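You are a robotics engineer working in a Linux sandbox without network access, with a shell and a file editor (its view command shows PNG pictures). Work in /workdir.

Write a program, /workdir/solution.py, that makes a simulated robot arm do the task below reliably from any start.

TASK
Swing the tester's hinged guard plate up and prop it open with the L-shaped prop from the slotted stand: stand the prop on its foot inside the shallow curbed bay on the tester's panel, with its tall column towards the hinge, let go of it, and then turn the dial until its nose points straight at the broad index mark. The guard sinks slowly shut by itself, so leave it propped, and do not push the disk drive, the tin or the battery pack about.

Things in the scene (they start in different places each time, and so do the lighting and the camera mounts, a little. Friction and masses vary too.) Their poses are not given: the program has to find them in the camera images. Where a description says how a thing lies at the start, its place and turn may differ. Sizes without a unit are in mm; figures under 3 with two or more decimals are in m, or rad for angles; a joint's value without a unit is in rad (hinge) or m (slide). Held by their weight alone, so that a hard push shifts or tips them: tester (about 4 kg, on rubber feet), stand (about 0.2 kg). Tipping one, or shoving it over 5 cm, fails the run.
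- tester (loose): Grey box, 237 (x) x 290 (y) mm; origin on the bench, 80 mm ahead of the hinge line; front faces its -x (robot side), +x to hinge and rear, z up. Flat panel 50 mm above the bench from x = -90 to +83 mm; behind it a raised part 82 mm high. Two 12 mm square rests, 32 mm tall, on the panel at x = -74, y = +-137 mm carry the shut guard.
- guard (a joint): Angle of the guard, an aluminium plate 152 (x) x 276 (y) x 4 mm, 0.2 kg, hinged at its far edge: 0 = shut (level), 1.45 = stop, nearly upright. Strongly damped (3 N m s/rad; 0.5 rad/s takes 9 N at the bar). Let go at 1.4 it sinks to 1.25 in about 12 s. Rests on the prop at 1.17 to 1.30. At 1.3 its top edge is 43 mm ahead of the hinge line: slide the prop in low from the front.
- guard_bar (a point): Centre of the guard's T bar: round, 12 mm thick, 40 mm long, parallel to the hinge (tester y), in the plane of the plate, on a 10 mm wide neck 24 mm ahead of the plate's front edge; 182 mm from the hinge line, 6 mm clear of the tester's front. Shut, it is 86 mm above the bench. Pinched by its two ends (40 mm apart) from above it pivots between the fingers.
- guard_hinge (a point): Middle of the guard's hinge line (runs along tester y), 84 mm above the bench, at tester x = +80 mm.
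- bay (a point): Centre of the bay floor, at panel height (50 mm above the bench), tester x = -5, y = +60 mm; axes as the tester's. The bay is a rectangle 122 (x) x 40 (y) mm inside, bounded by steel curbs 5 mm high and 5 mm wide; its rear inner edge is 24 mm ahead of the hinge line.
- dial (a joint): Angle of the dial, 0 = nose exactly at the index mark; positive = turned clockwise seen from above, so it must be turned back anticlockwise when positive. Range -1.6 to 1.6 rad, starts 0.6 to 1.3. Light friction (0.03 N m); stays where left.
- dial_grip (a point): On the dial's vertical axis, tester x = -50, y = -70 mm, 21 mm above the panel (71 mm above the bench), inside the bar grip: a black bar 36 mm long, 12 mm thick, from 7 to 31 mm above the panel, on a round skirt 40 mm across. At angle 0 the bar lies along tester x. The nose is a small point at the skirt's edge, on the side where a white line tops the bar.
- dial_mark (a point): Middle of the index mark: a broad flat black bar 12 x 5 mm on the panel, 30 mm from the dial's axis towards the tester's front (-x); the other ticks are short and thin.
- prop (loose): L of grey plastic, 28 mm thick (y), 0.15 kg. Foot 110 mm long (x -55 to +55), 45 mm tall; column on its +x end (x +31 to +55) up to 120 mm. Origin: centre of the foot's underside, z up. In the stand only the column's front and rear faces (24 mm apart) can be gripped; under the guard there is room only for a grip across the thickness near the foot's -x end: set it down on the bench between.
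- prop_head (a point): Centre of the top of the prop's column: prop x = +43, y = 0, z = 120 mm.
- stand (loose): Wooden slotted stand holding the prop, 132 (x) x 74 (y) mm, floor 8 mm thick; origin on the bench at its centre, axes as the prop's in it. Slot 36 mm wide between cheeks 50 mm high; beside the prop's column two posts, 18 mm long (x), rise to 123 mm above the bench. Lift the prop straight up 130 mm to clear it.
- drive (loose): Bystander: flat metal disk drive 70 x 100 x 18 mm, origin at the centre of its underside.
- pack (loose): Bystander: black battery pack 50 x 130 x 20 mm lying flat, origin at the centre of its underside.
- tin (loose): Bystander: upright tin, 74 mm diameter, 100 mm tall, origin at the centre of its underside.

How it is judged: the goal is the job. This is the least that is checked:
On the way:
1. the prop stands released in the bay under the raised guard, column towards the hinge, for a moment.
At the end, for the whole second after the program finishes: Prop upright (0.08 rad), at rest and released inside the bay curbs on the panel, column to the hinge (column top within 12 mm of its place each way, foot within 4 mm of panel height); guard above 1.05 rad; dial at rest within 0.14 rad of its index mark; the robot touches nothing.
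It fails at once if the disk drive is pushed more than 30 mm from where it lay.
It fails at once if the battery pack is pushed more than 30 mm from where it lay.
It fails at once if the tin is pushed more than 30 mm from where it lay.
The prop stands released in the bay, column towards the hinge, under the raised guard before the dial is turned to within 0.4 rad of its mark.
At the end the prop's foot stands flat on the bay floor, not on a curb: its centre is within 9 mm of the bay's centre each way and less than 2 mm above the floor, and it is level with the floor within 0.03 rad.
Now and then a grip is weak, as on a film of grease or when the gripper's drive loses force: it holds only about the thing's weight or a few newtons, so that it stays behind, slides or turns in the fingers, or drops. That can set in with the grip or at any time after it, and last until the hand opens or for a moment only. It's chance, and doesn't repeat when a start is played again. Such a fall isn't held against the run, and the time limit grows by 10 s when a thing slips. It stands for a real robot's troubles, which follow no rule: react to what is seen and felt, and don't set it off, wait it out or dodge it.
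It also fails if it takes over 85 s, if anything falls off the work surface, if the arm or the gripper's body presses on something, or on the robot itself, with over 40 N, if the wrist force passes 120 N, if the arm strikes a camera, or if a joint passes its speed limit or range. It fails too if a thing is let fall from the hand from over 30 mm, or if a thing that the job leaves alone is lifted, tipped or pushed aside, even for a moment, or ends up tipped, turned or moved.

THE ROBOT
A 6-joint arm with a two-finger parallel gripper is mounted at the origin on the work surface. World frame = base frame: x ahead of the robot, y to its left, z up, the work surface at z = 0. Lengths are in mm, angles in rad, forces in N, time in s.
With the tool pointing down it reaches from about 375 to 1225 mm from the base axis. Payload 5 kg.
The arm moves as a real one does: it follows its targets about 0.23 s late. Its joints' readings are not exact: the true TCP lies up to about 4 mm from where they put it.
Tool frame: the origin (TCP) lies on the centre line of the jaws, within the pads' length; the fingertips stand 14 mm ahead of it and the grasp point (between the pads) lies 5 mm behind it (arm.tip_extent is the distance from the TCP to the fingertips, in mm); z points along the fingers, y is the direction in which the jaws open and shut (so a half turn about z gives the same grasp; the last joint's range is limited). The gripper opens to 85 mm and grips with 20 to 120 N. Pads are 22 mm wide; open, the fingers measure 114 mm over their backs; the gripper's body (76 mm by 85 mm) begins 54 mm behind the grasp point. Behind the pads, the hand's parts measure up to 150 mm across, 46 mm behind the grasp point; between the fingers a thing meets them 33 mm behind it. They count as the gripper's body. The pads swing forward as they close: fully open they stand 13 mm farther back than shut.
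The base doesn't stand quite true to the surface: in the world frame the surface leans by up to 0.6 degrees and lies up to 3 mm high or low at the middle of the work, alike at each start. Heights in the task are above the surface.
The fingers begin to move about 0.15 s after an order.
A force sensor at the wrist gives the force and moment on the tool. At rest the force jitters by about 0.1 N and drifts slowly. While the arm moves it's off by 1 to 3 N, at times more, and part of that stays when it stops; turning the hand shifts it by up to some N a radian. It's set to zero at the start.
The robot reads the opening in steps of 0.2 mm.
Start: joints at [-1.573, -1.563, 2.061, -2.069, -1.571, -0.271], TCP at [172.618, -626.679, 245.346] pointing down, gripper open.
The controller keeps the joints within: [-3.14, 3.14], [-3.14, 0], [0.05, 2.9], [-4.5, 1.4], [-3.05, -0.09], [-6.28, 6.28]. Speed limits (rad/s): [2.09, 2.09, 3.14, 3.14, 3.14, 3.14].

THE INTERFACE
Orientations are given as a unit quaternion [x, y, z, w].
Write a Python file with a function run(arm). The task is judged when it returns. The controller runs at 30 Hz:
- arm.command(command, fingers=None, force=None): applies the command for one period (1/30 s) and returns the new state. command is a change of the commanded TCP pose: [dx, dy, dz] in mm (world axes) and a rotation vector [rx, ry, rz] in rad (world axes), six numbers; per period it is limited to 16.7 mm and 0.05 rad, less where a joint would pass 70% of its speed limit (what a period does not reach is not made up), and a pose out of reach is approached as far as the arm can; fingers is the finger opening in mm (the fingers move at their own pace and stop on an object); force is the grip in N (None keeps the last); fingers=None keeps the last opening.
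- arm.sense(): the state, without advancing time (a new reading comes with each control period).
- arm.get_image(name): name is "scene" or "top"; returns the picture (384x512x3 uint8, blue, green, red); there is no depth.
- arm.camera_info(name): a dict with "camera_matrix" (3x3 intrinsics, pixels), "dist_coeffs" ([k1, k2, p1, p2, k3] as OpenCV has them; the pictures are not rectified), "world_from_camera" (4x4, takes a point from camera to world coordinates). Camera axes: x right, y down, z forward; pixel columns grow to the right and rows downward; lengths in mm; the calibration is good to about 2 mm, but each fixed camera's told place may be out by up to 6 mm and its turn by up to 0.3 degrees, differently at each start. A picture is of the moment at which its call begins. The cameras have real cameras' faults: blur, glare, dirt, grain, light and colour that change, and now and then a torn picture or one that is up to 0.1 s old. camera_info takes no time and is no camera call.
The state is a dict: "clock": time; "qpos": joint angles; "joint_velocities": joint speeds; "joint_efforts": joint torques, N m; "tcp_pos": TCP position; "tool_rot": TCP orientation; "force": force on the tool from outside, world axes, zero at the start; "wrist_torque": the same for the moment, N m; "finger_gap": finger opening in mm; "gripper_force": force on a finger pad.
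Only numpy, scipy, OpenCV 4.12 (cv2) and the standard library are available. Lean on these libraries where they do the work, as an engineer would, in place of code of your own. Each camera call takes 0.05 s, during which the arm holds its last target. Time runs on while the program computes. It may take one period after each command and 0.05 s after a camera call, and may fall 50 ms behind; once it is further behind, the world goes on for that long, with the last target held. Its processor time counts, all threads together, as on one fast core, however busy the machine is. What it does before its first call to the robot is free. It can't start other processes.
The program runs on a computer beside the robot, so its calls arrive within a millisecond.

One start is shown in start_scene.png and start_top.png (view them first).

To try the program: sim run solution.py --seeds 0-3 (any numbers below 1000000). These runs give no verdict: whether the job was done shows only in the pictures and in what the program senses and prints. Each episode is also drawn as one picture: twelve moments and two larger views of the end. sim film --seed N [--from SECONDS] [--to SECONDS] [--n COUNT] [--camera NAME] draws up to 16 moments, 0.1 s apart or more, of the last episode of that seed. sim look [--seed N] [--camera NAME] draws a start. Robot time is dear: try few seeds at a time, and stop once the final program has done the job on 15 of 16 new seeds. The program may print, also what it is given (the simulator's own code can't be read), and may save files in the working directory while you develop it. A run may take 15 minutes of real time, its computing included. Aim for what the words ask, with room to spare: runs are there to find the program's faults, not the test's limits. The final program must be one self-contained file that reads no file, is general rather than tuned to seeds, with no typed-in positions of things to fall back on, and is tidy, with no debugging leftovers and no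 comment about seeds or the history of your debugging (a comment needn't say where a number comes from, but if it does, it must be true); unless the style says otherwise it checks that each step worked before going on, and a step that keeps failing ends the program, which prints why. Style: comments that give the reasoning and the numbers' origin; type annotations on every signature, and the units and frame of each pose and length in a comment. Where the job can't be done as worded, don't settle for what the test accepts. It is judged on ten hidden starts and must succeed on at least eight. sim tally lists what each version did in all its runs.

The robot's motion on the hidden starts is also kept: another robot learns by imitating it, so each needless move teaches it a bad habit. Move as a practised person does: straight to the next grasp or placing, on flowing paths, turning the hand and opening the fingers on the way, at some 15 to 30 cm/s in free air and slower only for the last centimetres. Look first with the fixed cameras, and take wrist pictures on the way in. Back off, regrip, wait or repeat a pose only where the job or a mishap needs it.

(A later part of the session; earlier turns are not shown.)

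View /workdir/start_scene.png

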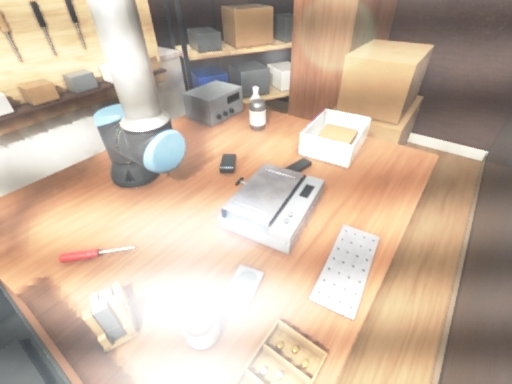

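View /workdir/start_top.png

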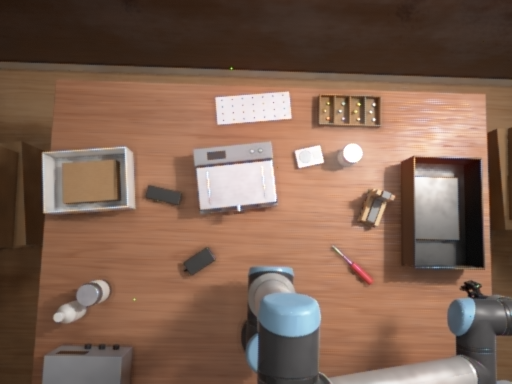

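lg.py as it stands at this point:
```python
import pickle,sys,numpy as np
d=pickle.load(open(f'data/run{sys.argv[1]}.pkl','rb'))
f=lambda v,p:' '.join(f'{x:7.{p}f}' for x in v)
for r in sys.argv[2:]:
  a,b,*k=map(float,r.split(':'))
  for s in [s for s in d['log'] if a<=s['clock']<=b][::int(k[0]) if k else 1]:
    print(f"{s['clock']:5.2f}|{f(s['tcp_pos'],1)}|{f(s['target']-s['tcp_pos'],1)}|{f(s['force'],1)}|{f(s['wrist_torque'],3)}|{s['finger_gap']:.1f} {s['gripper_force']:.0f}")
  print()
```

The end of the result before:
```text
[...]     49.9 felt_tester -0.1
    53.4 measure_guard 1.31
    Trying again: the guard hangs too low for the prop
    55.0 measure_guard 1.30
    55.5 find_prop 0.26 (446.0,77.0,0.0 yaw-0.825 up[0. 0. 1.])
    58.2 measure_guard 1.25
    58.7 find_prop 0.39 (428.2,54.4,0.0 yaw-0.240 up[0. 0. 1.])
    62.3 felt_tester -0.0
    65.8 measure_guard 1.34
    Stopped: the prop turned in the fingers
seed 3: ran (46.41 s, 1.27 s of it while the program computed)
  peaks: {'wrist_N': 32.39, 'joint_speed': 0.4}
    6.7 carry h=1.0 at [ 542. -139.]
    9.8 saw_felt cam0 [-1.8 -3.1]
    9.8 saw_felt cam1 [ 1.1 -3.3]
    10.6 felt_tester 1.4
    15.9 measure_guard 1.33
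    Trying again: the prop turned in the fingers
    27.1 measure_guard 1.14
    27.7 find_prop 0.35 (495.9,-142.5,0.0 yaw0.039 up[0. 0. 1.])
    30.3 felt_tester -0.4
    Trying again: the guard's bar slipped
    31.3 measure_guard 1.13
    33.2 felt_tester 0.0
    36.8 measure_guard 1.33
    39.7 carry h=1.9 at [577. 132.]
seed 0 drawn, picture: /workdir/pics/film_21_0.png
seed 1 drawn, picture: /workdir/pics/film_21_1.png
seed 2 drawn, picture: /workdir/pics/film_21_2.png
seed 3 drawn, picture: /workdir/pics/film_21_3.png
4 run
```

View /workdir/pics/film_21_2.png

```bash
cd /workdir; python3 lg.py 2 13:14.3:2 65.7:66.6; python3 lg.py 1 3.3:4.8:2; python3 lg.py 3 15.9:19:2 29.8:30.8 ; python3 - <<'E'
import pickle,numpy as np
for s in (0,1,3):
  L=pickle.load(open(f'data/run{s}.pkl','rb'))['log']; print([(round(x['clock'],2),x['force'].round()) for x in L if np.linalg.norm(x['force'])>35])
E
```

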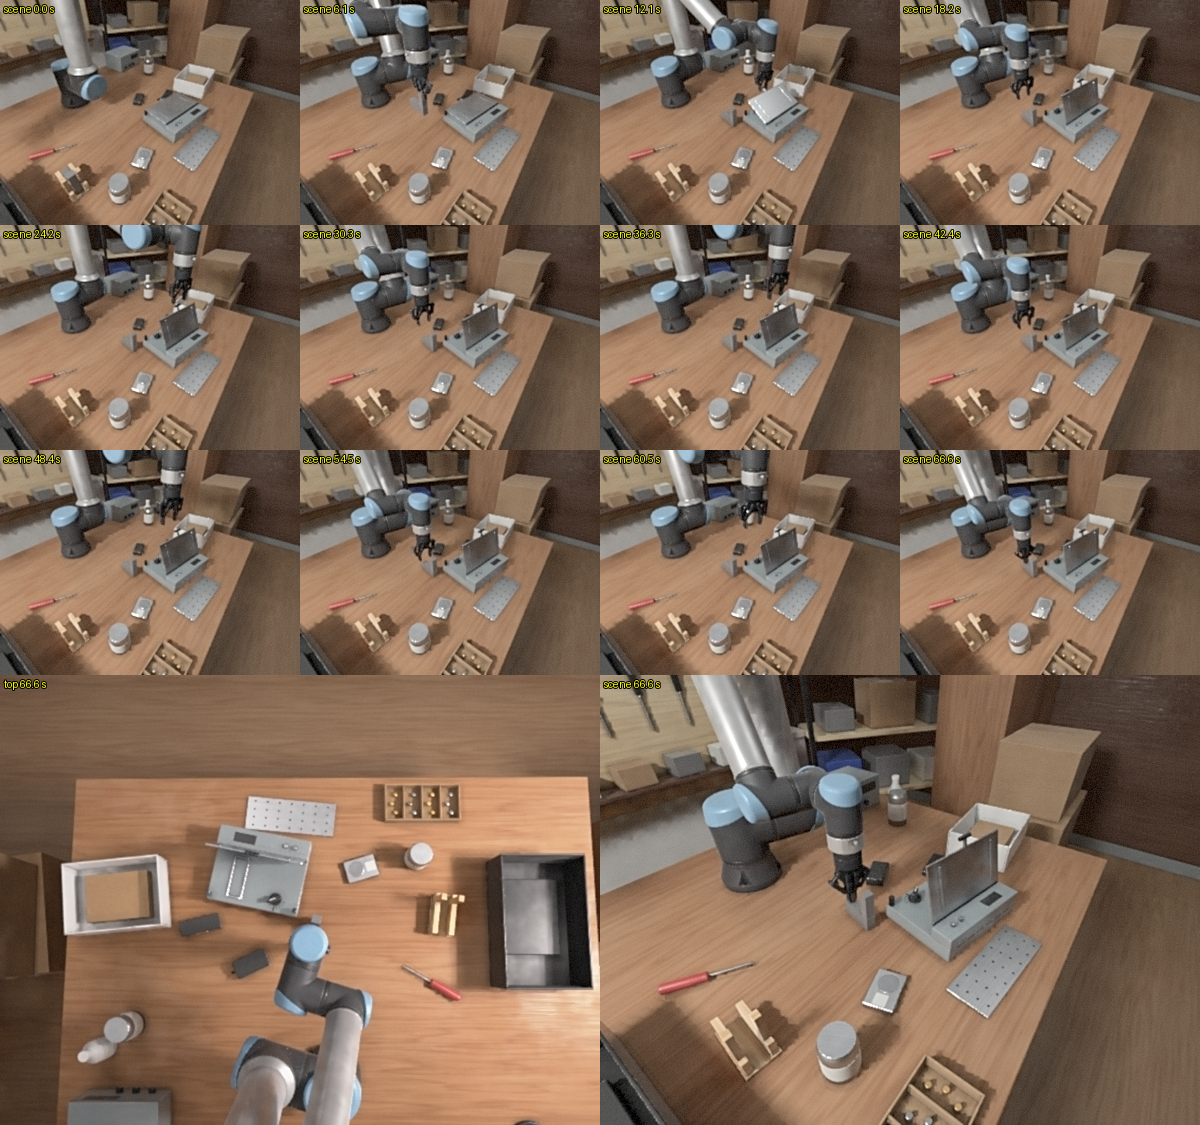

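```text
13.00|  598.5   229.7   244.1|   25.2    -5.1    12.5|  -17.4    -1.0     1.9| -0.565   4.874  -0.010|39.0 32
13.07|  605.6   228.2   247.8|   25.6    -5.2    11.3|  -16.4    -1.0     2.9| -0.637   4.834  -0.019|39.0 32
13.13|  612.7   226.7   251.2|   25.9    -5.3    10.1|  -15.5    -1.1     3.4| -0.666   4.565   0.136|39.0 32
13.20|  620.0   225.2   254.2|   26.1    -5.4     8.8|  -16.8    -1.8     5.8| -0.658   4.999   0.029|39.0 33
13.27|  627.4   223.6   256.9|   23.7    -4.9     7.3|  -15.4     0.1     5.5| -0.678   4.582   0.149|39.0 33
13.33|  634.6   222.1   259.3|   17.8    -3.7     5.3|  -14.2    -1.3     5.1| -0.710   4.315   0.084|39.0 32
13.40|  640.7   220.8   261.1|   11.7    -2.4     3.6|  -11.0    -1.8     3.9| -0.696   3.423   0.144|39.0 32
13.47|  645.0   219.9   262.3|    7.4    -1.5     2.4|   -6.6    -1.1     0.5| -0.587   2.139   0.110|39.0 32
13.53|  647.8   219.2   263.1|    4.6    -0.9     1.7|   -4.8    -0.2    -1.4| -0.461   1.524   0.089|39.0 32
13.60|  649.5   218.9   263.5|    2.9    -0.5     1.2|   -3.5    -0.6    -2.8| -0.343   1.155   0.082|39.0 32
13.67|  650.7   218.7   263.9|    1.6    -0.3     0.8|    0.4     1.2     0.2|  0.013  -0.032  -0.001|44.7 0
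13.73|  651.5   218.5   264.4|    0.1    -0.0     0.3|    0.1     1.3    -0.2|  0.007  -0.016  -0.011|54.6 0
13.80|  651.8   218.5   264.6|   -3.9     0.8     0.1|    0.4     1.2    -0.3|  0.007  -0.037  -0.010|59.9 0
13.87|  651.3   218.6   264.6|  -11.2     2.3     0.1|    0.7     1.1    -0.7| -0.005  -0.086  -0.006|58.7 0
13.93|  649.2   219.0   264.7|  -20.9     4.3     0.1|    1.2     1.2    -0.2| -0.025  -0.128  -0.009|55.1 0
14.00|  644.7   219.9   264.7|  -32.0     6.6     0.0|    0.3     0.5    -0.1| -0.023  -0.159  -0.005|55.1 0
14.07|  637.1   221.5   264.7|  -43.5     6.1    -1.8|    1.9     0.8     0.3| -0.017  -0.184  -0.014|55.1 0
14.13|  626.2   223.4   264.7|  -50.6     0.3    -6.4|    1.7     2.1     1.1|  0.032  -0.136  -0.007|55.1 0
14.20|  612.6   224.5   263.8|  -53.1    -9.5   -13.0|    0.1     1.7     0.9|  0.115  -0.077  -0.008|55.1 0
14.27|  597.5   223.2   261.3|  -51.4   -20.0   -19.5|   -0.6     3.4     0.3|  0.162  -0.013  -0.011|55.1 0

65.72|  394.8    62.6    24.5|   -0.5     0.1    -0.5|   -4.7     2.4    17.6|  0.501   1.246   0.005|26.8 98
65.76|  394.8    62.6    24.5|   -0.6     0.1    -0.5|   -4.8     2.4    18.0|  0.512   1.277   0.016|26.8 98
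65.79|  394.8    62.6    24.4|   -0.6     0.1    -0.4|   -0.2     0.5     8.0| -0.059  -0.182   0.012|26.8 99
65.83|  394.8    62.6    24.4|   -0.6     0.2    -0.4|   -1.7     1.3    10.4|  0.157   0.334   0.006|26.8 99
65.86|  394.8    62.6    24.4|   -0.5     0.1     0.3|    0.6     1.0    -0.4| -0.017  -0.132  -0.022|27.4 53
65.89|  394.6    62.7    24.2|   -0.3     0.1     1.8|    0.4     1.1     1.0|  0.011  -0.180  -0.017|27.9 17
65.92|  394.4    62.7    24.2|   -0.2     0.1     4.3|    0.2     1.2    -0.6|  0.008  -0.097  -0.009|27.9 6
65.96|  394.3    62.7    24.3|   -0.0     0.0     7.7|    0.2     1.6    -0.9|  0.027  -0.042  -0.015|27.9 3
65.99|  394.2    62.7    24.8|    0.0    -0.0    11.7|    0.4     1.4    -1.5|  0.035  -0.020  -0.012|28.1 3
66.03|  394.2    62.8    25.6|    0.1    -0.0    16.4|   -0.1     1.4    -1.5|  0.046  -0.024  -0.010|28.1 3
66.06|  394.1    62.8    27.0|    0.1    -0.0    21.5|   -0.1     1.5    -1.9|  0.049  -0.020   0.001|28.1 3
66.09|  394.1    62.8    28.9|    0.2    -0.0    27.1|    0.4     1.4    -2.0|  0.061  -0.031  -0.007|28.1 3
66.12|  394.1    62.8    31.6|    0.1    -0.0    32.7|   -0.4     2.0    -2.1|  0.057  -0.015  -0.004|28.1 2
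66.16|  394.2    62.7    35.0|    0.1     0.0    37.6|    0.5     1.6    -1.9|  0.056  -0.005  -0.003|28.1 2
66.19|  394.3    62.7    39.2|   -0.0     0.0    41.7|    0.6     1.5    -2.1|  0.027  -0.005  -0.011|28.1 2
66.22|  394.4    62.7    44.2|   -0.2     0.1    45.1|   -0.6     0.8    -2.0| -0.014  -0.001  -0.010|28.1 2
66.26|  394.6    62.6    49.8|   -0.3     0.1    28.2|   -0.4     1.0    -2.2| -0.055   0.004  -0.018|27.9 2
66.29|  394.8    62.5    55.8|   -0.5     0.2    11.0|    0.7     1.3     0.7| -0.042   0.013  -0.010|27.9 2
66.33|  395.2    62.5    60.9|   -0.8     0.2    -5.5|    0.2     1.6     3.1| -0.008  -0.034  -0.015|23.8 0
66.36|  395.5    62.4    64.1|   -1.0     0.2   -19.9|   -0.0     1.2     3.0| -0.002  -0.027  -0.010|18.6 0

 3.33|  528.3  -399.8   105.1|    0.2     0.1    -2.1|   -1.0    -0.1    -0.3| -0.009  -0.010  -0.014|55.1 0
 3.39|  528.4  -399.8   104.2|    0.1     0.0    -1.2|   -0.9    -0.4    -0.1| -0.012   0.001  -0.020|53.6 0
 3.46|  528.4  -399.7   103.7|    0.1     0.0    -0.7|   -1.0    -0.3     0.2| -0.005   0.004  -0.014|44.3 0
 3.52|  528.5  -399.7   103.4|    0.0     0.0    -0.4|   -0.9    -0.1    -0.1|  0.007  -0.003  -0.001|34.2 0
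 3.59|  528.5  -399.7   103.2|    0.0     0.0    -0.2|   -1.8    -0.2     0.6| -0.008   0.293  -0.007|24.3 0
 3.66|  528.6  -399.9   103.4|   -0.1     0.2    -0.4|   -1.8     0.1     4.2|  0.103   0.268  -0.014|23.0 79
 3.73|  528.6  -399.9   103.3|   -0.1     0.2     0.4|   -2.0     0.4     4.8|  0.190   0.406  -0.009|23.0 79
 3.79|  528.6  -399.9   103.4|   -0.1     0.2     4.2|   -0.6    -0.3     0.4| -0.106  -0.111  -0.014|23.0 79
 3.86|  528.4  -399.6   103.7|    0.1    -0.1    11.8|   -0.9     0.0    -2.7|  0.000  -0.080  -0.002|23.8 19
 3.92|  528.3  -399.5   105.9|    0.1    -0.2    21.7|   -1.1    -0.2    -2.1| -0.003  -0.138  -0.006|23.8 7
 3.99|  528.3  -399.5   110.5|    0.1    -0.2    32.8|   -1.7    -0.2    -1.9|  0.005  -0.110  -0.016|23.8 6
 4.06|  528.4  -399.6   118.2|    0.1    -0.1    41.8|   -0.6     0.2    -1.6|  0.006   0.018  -0.015|23.8 5
 4.12|  528.5  -399.7   128.8|    0.0     0.0    47.8|   -1.6    -0.7    -1.0|  0.010   0.152  -0.017|23.8 3
 4.19|  528.6  -399.9   141.8|   -0.1     0.2    51.5|   -1.3    -1.0    -0.9|  0.004   0.002  -0.003|21.5 0
 4.26|  528.8  -400.2   156.2|   -0.3     0.4    34.8|   -0.5    -1.5    -0.2| -0.006  -0.010  -0.007|10.8 0
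 4.33|  529.1  -400.5   170.1|   -0.5     0.6    -0.1|   -0.6    -0.5     3.0| -0.011  -0.018  -0.024|0.8 0
 4.39|  529.4  -400.8   176.2|   -0.6     0.7   -27.3|   -1.0    -0.4     3.6|  0.005  -0.009  -0.018|0.0 0
 4.46|  529.4  -400.8   173.0|   -0.6     0.7   -24.1|   -0.7    -0.5     1.7| -0.011  -0.021  -0.014|0.0 0
 4.53|  529.0  -400.4   165.6|   -0.3     0.4   -16.7|    0.4     0.1    -0.4|  0.012   0.002  -0.011|0.0 0
 4.59|  528.8  -400.1   159.3|   -0.1     0.1   -10.5|   -0.9    -0.7    -0.1|  0.001   0.003  -0.018|0.0 0
 4.66|  528.7  -400.0   155.2|    0.0    -0.0    -6.3|   -0.4    -0.7    -0.6|  0.002  -0.003  -0.007|0.0 0
 4.72|  528.7  -400.0   152.6|    0.0    -0.0    -3.7|   -0.7    -0.3    -0.2|  0.006   0.001  -0.015|0.0 0
 4.79|  528.7  -400.0   151.0|    0.0    -0.0    -2.2|   -0.9    -0.3     0.0| -0.012  -0.002  -0.005|0.0 0

15.92|  463.9  -142.3    24.5|   -0.4     0.3    -0.5|   -5.3     2.2    16.4|  0.764   1.275   0.056|26.8 100
15.98|  464.0  -142.3    24.5|   -0.4     0.3     1.5|   -4.8     1.9    15.7|  0.733   1.174   0.056|26.8 100
16.05|  463.8  -142.2    24.6|   -0.3     0.2     7.4|   -1.1    -0.3    -2.7| -0.016   0.041  -0.001|26.8 98
16.12|  463.4  -141.9    25.6|    0.1    -0.1    16.4|   -2.0     0.0    -3.5|  0.004   0.115   0.003|26.8 98
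16.18|  463.3  -141.9    28.9|    0.2    -0.2    27.1|   -1.1    -0.7    -3.3|  0.011   0.099  -0.000|26.8 98
16.25|  463.3  -141.9    35.0|    0.2    -0.1    37.6|   -1.3    -0.2    -2.4|  0.008   0.108  -0.001|26.8 98
16.32|  463.5  -142.0    44.2|    0.1    -0.0    45.1|   -1.4    -0.7    -3.3|  0.010   0.108  -0.006|26.8 98
16.38|  463.7  -142.2    56.0|   -0.2     0.2    49.9|   -1.8    -0.2    -2.4|  0.009   0.099   0.002|26.8 98
16.45|  464.0  -142.4    69.7|   -0.1     1.4    50.6|   -1.8     0.4    -2.8|  0.004   0.099   0.005|26.8 98
16.52|  464.3  -142.4    84.3|    1.2     6.5    45.3|   -2.4    -1.0    -2.3| -0.058   0.108  -0.003|26.8 98
16.58|  464.8  -141.6    98.4|    3.6    14.9    36.0|   -2.0    -0.3    -1.0| -0.106   0.125  -0.007|26.8 98
16.65|  465.8  -138.8   110.5|    7.1    26.0    24.4|   -2.4    -1.6    -0.7| -0.164   0.142  -0.007|26.8 98
16.72|  467.6  -133.0   119.7|   10.4    36.1    14.7|   -1.5    -2.3    -0.1| -0.187   0.148  -0.011|26.8 98
16.78|  470.4  -124.2   125.6|   12.8    43.1     8.1|   -1.2    -0.8    -1.7| -0.148   0.141  -0.010|26.8 98
16.85|  473.9  -112.7   129.1|   14.3    47.5     4.0|   -1.4    -0.3    -2.9| -0.104   0.132  -0.006|26.8 98
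16.92|  478.1   -99.6   131.0|   15.2    50.2     1.6|   -1.9     1.2    -1.8| -0.055   0.120  -0.005|26.8 98
16.98|  482.7   -85.4   131.9|   15.7    51.9     0.1|   -1.8    -0.7    -2.3| -0.038   0.113  -0.008|26.8 98
17.05|  487.5   -70.5   132.1|   16.0    52.9    -0.7|   -1.3     0.5    -1.2| -0.010   0.105  -0.004|26.8 98
17.12|  492.4   -55.3   132.1|   16.1    53.5    -1.2|   -1.1     0.3    -1.8| -0.002   0.099   0.001|26.8 98
17.18|  497.4   -39.8   131.8|   16.2    53.9    -1.5|   -1.0     1.0    -2.9| -0.001   0.101  -0.005|26.8 98
17.25|  502.5   -24.2   131.4|   16.3    54.1    -1.7|   -1.1    -1.5    -3.9| -0.001   0.091   0.002|26.8 98
17.32|  507.5    -8.5   130.9|   16.3    54.2    -1.8|   -1.4    -1.3    -3.4|  0.010   0.086  -0.008|26.8 98
17.38|  512.6     7.3   130.4|   16.3    54.4    -1.9|   -1.4    -1.0    -2.7|  0.009   0.098  -0.006|26.8 98
17.45|  517.7    23.1   129.9|   16.3    54.4    -1.9|   -1.3    -0.4    -3.6|  0.002   0.093  -0.002|26.8 98
17.52|  522.8    38.9   129.4|   16.4    54.5    -2.0|   -1.7     0.6    -3.5|  0.008   0.084  -0.004|26.8 98
17.58|  527.9    54.7   128.8|   16.4    54.5    -2.0|   -1.7     0.2    -2.4|  0.003   0.086  -0.001|26.8 98
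17.65|  533.0    70.5   128.3|   17.1    51.5    -4.3|   -1.2    -0.6    -2.3|  0.024   0.075   0.001|26.6 97
17.72|  538.1    85.9   127.4|   18.1    43.1    -9.1|    0.3     0.8     0.3|  0.130  -0.139  -0.001|26.6 102
17.78|  543.4    99.6   125.7|    3.8     7.9    -2.8|   -0.1     3.4    -2.3|  0.393  -0.056   0.009|26.6 102
17.85|  546.5   107.1   124.1|   -8.4   -21.2     3.4|   -0.9     4.7    -2.7|  0.555  -0.123   0.018|26.6 102
17.92|  546.0   105.7   123.9|   -7.8   -19.8     3.6|   -1.0     1.8    -2.8|  0.246   0.005  -0.000|26.6 102
17.98|  543.8   100.2   124.8|   -5.7   -14.3     2.7|   -1.3    -0.6    -2.4| -0.032   0.105  -0.002|26.6 102
18.05|  541.8    95.2   125.7|   -3.7    -9.3     1.8|   -2.0    -1.0    -2.3| -0.080   0.128  -0.009|26.6 102
18.12|  540.4    91.6   126.3|   -2.3    -5.7     1.1|   -1.7    -0.8    -1.9| -0.075   0.111  -0.005|26.6 102
18.18|  539.5    89.4   126.7|   -1.3    -3.4     1.4|   -0.9    -1.1    -2.1| -0.049   0.111  -0.004|26.6 102
18.25|  538.9    88.0   127.0|   -0.7    -2.0     4.9|   -1.0    -0.3    -2.4| -0.036   0.092  -0.009|26.6 102
18.32|  538.4    87.1   127.8|   -0.3    -1.2    10.1|   -0.9     0.1    -2.2| -0.015   0.097  -0.002|26.6 102
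18.38|  538.2    86.6   129.9|   -0.0    -0.7    14.1|   -1.4    -0.3    -2.3| -0.003   0.083  -0.005|26.6 102
18.45|  538.1    86.3   133.3|    0.1    -0.4    16.7|   -1.5     0.2    -2.5|  0.010   0.098  -0.002|26.6 102
18.52|  538.1    86.2   137.7|    0.1    -0.2    18.3|   -0.4    -0.5    -1.9|  0.000   0.079  -0.012|26.6 102
18.58|  538.1    86.1   142.7|    0.1    -0.1    19.2|   -1.3     0.1    -2.7|  0.013   0.095  -0.006|26.6 102
18.65|  538.1    86.0   148.1|    0.0    -0.1    19.8|   -1.6     0.5    -2.4|  0.008   0.092   0.000|26.6 102
18.72|  538.1    86.0   153.8|    0.0    -0.0    20.1|   -1.7     0.1    -2.7|  0.006   0.086  -0.012|26.6 102
18.78|  538.1    85.9   159.6|   -0.0    -0.0    20.3|   -1.7     0.0    -2.5|  0.012   0.088   0.008|26.6 102
18.85|  538.2    85.9   165.5|   -0.0    -0.0    20.4|   -2.0    -0.1    -2.2|  0.020   0.088   0.001|26.6 102
18.92|  538.2    85.9   171.4|   -0.0    -0.0    20.5|   -1.1    -0.1    -1.9|  0.011   0.088  -0.005|26.6 102
18.98|  538.2    85.9   177.4|   -0.0     0.0    20.5|   -2.0     0.3    -1.8|  0.007   0.090  -0.001|26.6 102

29.82|  612.9    73.8   244.8|   -0.5     0.0    -0.6|   -1.5     0.1    -0.5|  0.020   0.007  -0.001|64.1 0
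29.86|  612.8    73.8   244.7|   -0.4     0.0    -0.5|   -1.3     0.1    -0.3|  0.008   0.011  -0.003|61.6 0
29.89|  612.7    73.8   244.6|   -0.3     0.0    -0.4|   -1.1    -0.1    -0.2|  0.022   0.009   0.003|59.1 0
29.93|  612.7    73.8   244.5|   -0.2     0.0    -0.3|   -1.0    -0.1    -0.1|  0.006   0.004  -0.003|56.8 0
29.96|  612.6    73.9   244.4|   -0.2     0.0    -0.2|   -1.4     0.0    -0.1|  0.012   0.003   0.001|54.2 0
29.99|  612.6    73.9   244.4|   -0.1     0.0    -0.2|   -1.3     0.1    -0.1|  0.012   0.002   0.007|51.7 0
30.02|  612.5    73.9   244.3|   -0.1     0.0    -0.1|   -1.3     0.2    -0.1|  0.011  -0.003  -0.006|49.2 0
30.06|  612.5    73.9   244.3|   -0.1     0.0    -0.1|   -1.2     0.2    -0.0|  0.015   0.001  -0.003|46.6 0
30.09|  612.5    73.9   244.3|   -0.1    -0.0    -0.1|   -1.2     0.0     0.0|  0.001   0.006  -0.005|44.1 0
30.12|  612.5    73.9   244.2|   -0.0     0.0    -0.1|   -1.3     0.0     0.0|  0.017   0.010  -0.001|41.6 0
30.16|  612.5    73.8   244.3|   -0.0     0.1    -0.1|   -7.2    -9.7     9.6| -2.552   1.694   0.018|39.2 16
30.19|  612.5    73.6   244.4|   -0.1    -0.3    -0.2|   -4.9    -4.1     5.3| -1.162   1.099  -0.008|38.8 29
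30.23|  612.5    73.6   244.5|   -0.1    -0.2    -0.3|   -4.5    -3.9     4.7| -1.133   0.968  -0.017|38.8 30
30.26|  612.5    73.6   244.5|   -0.1    -0.2    -0.3|   -4.7    -3.2     4.7| -0.969   0.973  -0.018|38.8 30
30.29|  612.5    73.5   244.5|   -0.1    -0.1    -0.3|   -4.8    -2.6     4.6| -0.772   0.995  -0.029|38.8 30
30.32|  612.5    73.5   244.5|    0.4    -0.1    -0.0|   -4.6    -2.1     4.8| -0.606   1.021  -0.032|38.8 30
30.36|  612.5    73.5   244.4|    1.7     0.0     0.7|   -4.8    -1.6     4.9| -0.489   1.047  -0.040|38.8 30
30.39|  612.6    73.5   244.5|    3.9     0.1     1.9|   -5.2    -1.4     4.9| -0.404   1.155  -0.039|38.8 30
30.43|  612.7    73.5   244.5|    6.8     0.2     3.4|   -6.0    -1.5     5.2| -0.370   1.391  -0.049|38.8 30
30.46|  613.0    73.5   244.7|   10.1     0.3     4.9|   -7.7    -1.4     5.7| -0.307   1.846  -0.040|38.8 30
30.49|  613.7    73.6   245.1|   13.0     0.4     6.2|  -10.5    -0.6     6.7| -0.192   2.559  -0.050|38.8 30
30.52|  614.8    73.6   245.7|   15.6     0.6     7.2|  -13.6    -0.5     8.9| -0.159   3.407  -0.051|38.8 30
30.56|  616.4    73.7   246.5|   17.8     0.7     7.9|  -16.2    -0.7    12.2| -0.126   4.329  -0.060|38.8 30
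30.59|  618.3    73.7   247.5|   19.5     0.8     8.4|  -19.3    -0.8    15.7| -0.069   5.254  -0.057|38.8 30
30.62|  620.6    73.8   248.7|   21.0     0.8     8.6|  -22.4    -0.6    19.5| -0.021   6.139  -0.064|38.8 31
30.66|  623.2    73.9   250.0|   22.1     0.9     8.6|  -24.4    -0.4    23.0|  0.047   6.884  -0.071|38.8 31
30.69|  626.1    74.0   251.4|    8.2     0.3     2.9|  -26.2     0.6    26.1|  0.123   7.502  -0.082|38.8 31
30.73|  629.1    74.2   252.7|   -5.8    -0.2    -2.7|  -21.0     0.9    22.2|  0.275   6.160  -0.146|38.8 30
30.76|  631.2    74.2   253.7|   -7.9    -0.3    -3.7|  -16.0     2.2    20.2|  0.816   4.766   0.119|38.8 30
30.79|  631.9    74.2   254.1|   -8.6    -0.3    -4.1|  -10.7     3.5    18.1|  0.977   3.156   0.120|38.8 30

[(7.09, array([-8.,  2., 37.])), (7.12, array([-10.,   3.,  45.])), (7.16, array([-7.,  2., 37.])), (35.55, array([-21.,  -2.,  28.])), (35.58, array([-22.,  -3.,  29.])), (35.62, array([-25.,  -3.,  31.])), (35.65, array([-26.,  -4.,  31.])), (35.68, array([-27.,  -5.,  33.])), (35.72, array([-29.,  -6.,  34.])), (35.75, array([-30.,  -7.,  35.])), (35.78, array([-31.,  -8.,  36.])), (35.82, array([-33., -10.,  36.])), (35.85, array([-35., -10.,  38.])), (35.88, array([-35., -13.,  39.])), (35.92, array([-36., -14.,  40.])), (35.95, array([-37., -14.,  40.])), (35.98, array([-37., -16.,  41.])), (36.02, array([-38., -17.,  42.])), (36.05, array([-39., -18.,  42.])), (36.08, array([-40., -18.,  42.])), (36.12, array([-40., -20.,  42.])), (36.15, array([-40., -20.,  42.])), (36.18, array([-40., -20.,  42.])), (36.22, array([-41., -21.,  42.])), (36.25, array([-41., -21.,  42.])), (36.28, array([-41., -21.,  42.])), (36.32, array([-41., -21.,  42.])), (36.35, array([-41., -21.,  42.])), (36.38, array([-41., -21.,  42.])), (36.42, array([-41., -21.,  42.])), (36.45, array([-41., -21.,  42.])), (36.48, array([-41., -21.,  42.]))]
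[(15.98, array([-14.,   3.,  44.]))]
[(10.38, array([-9., 27., 21.])), (30.69, array([-26.,   1.,  26.]))]
```

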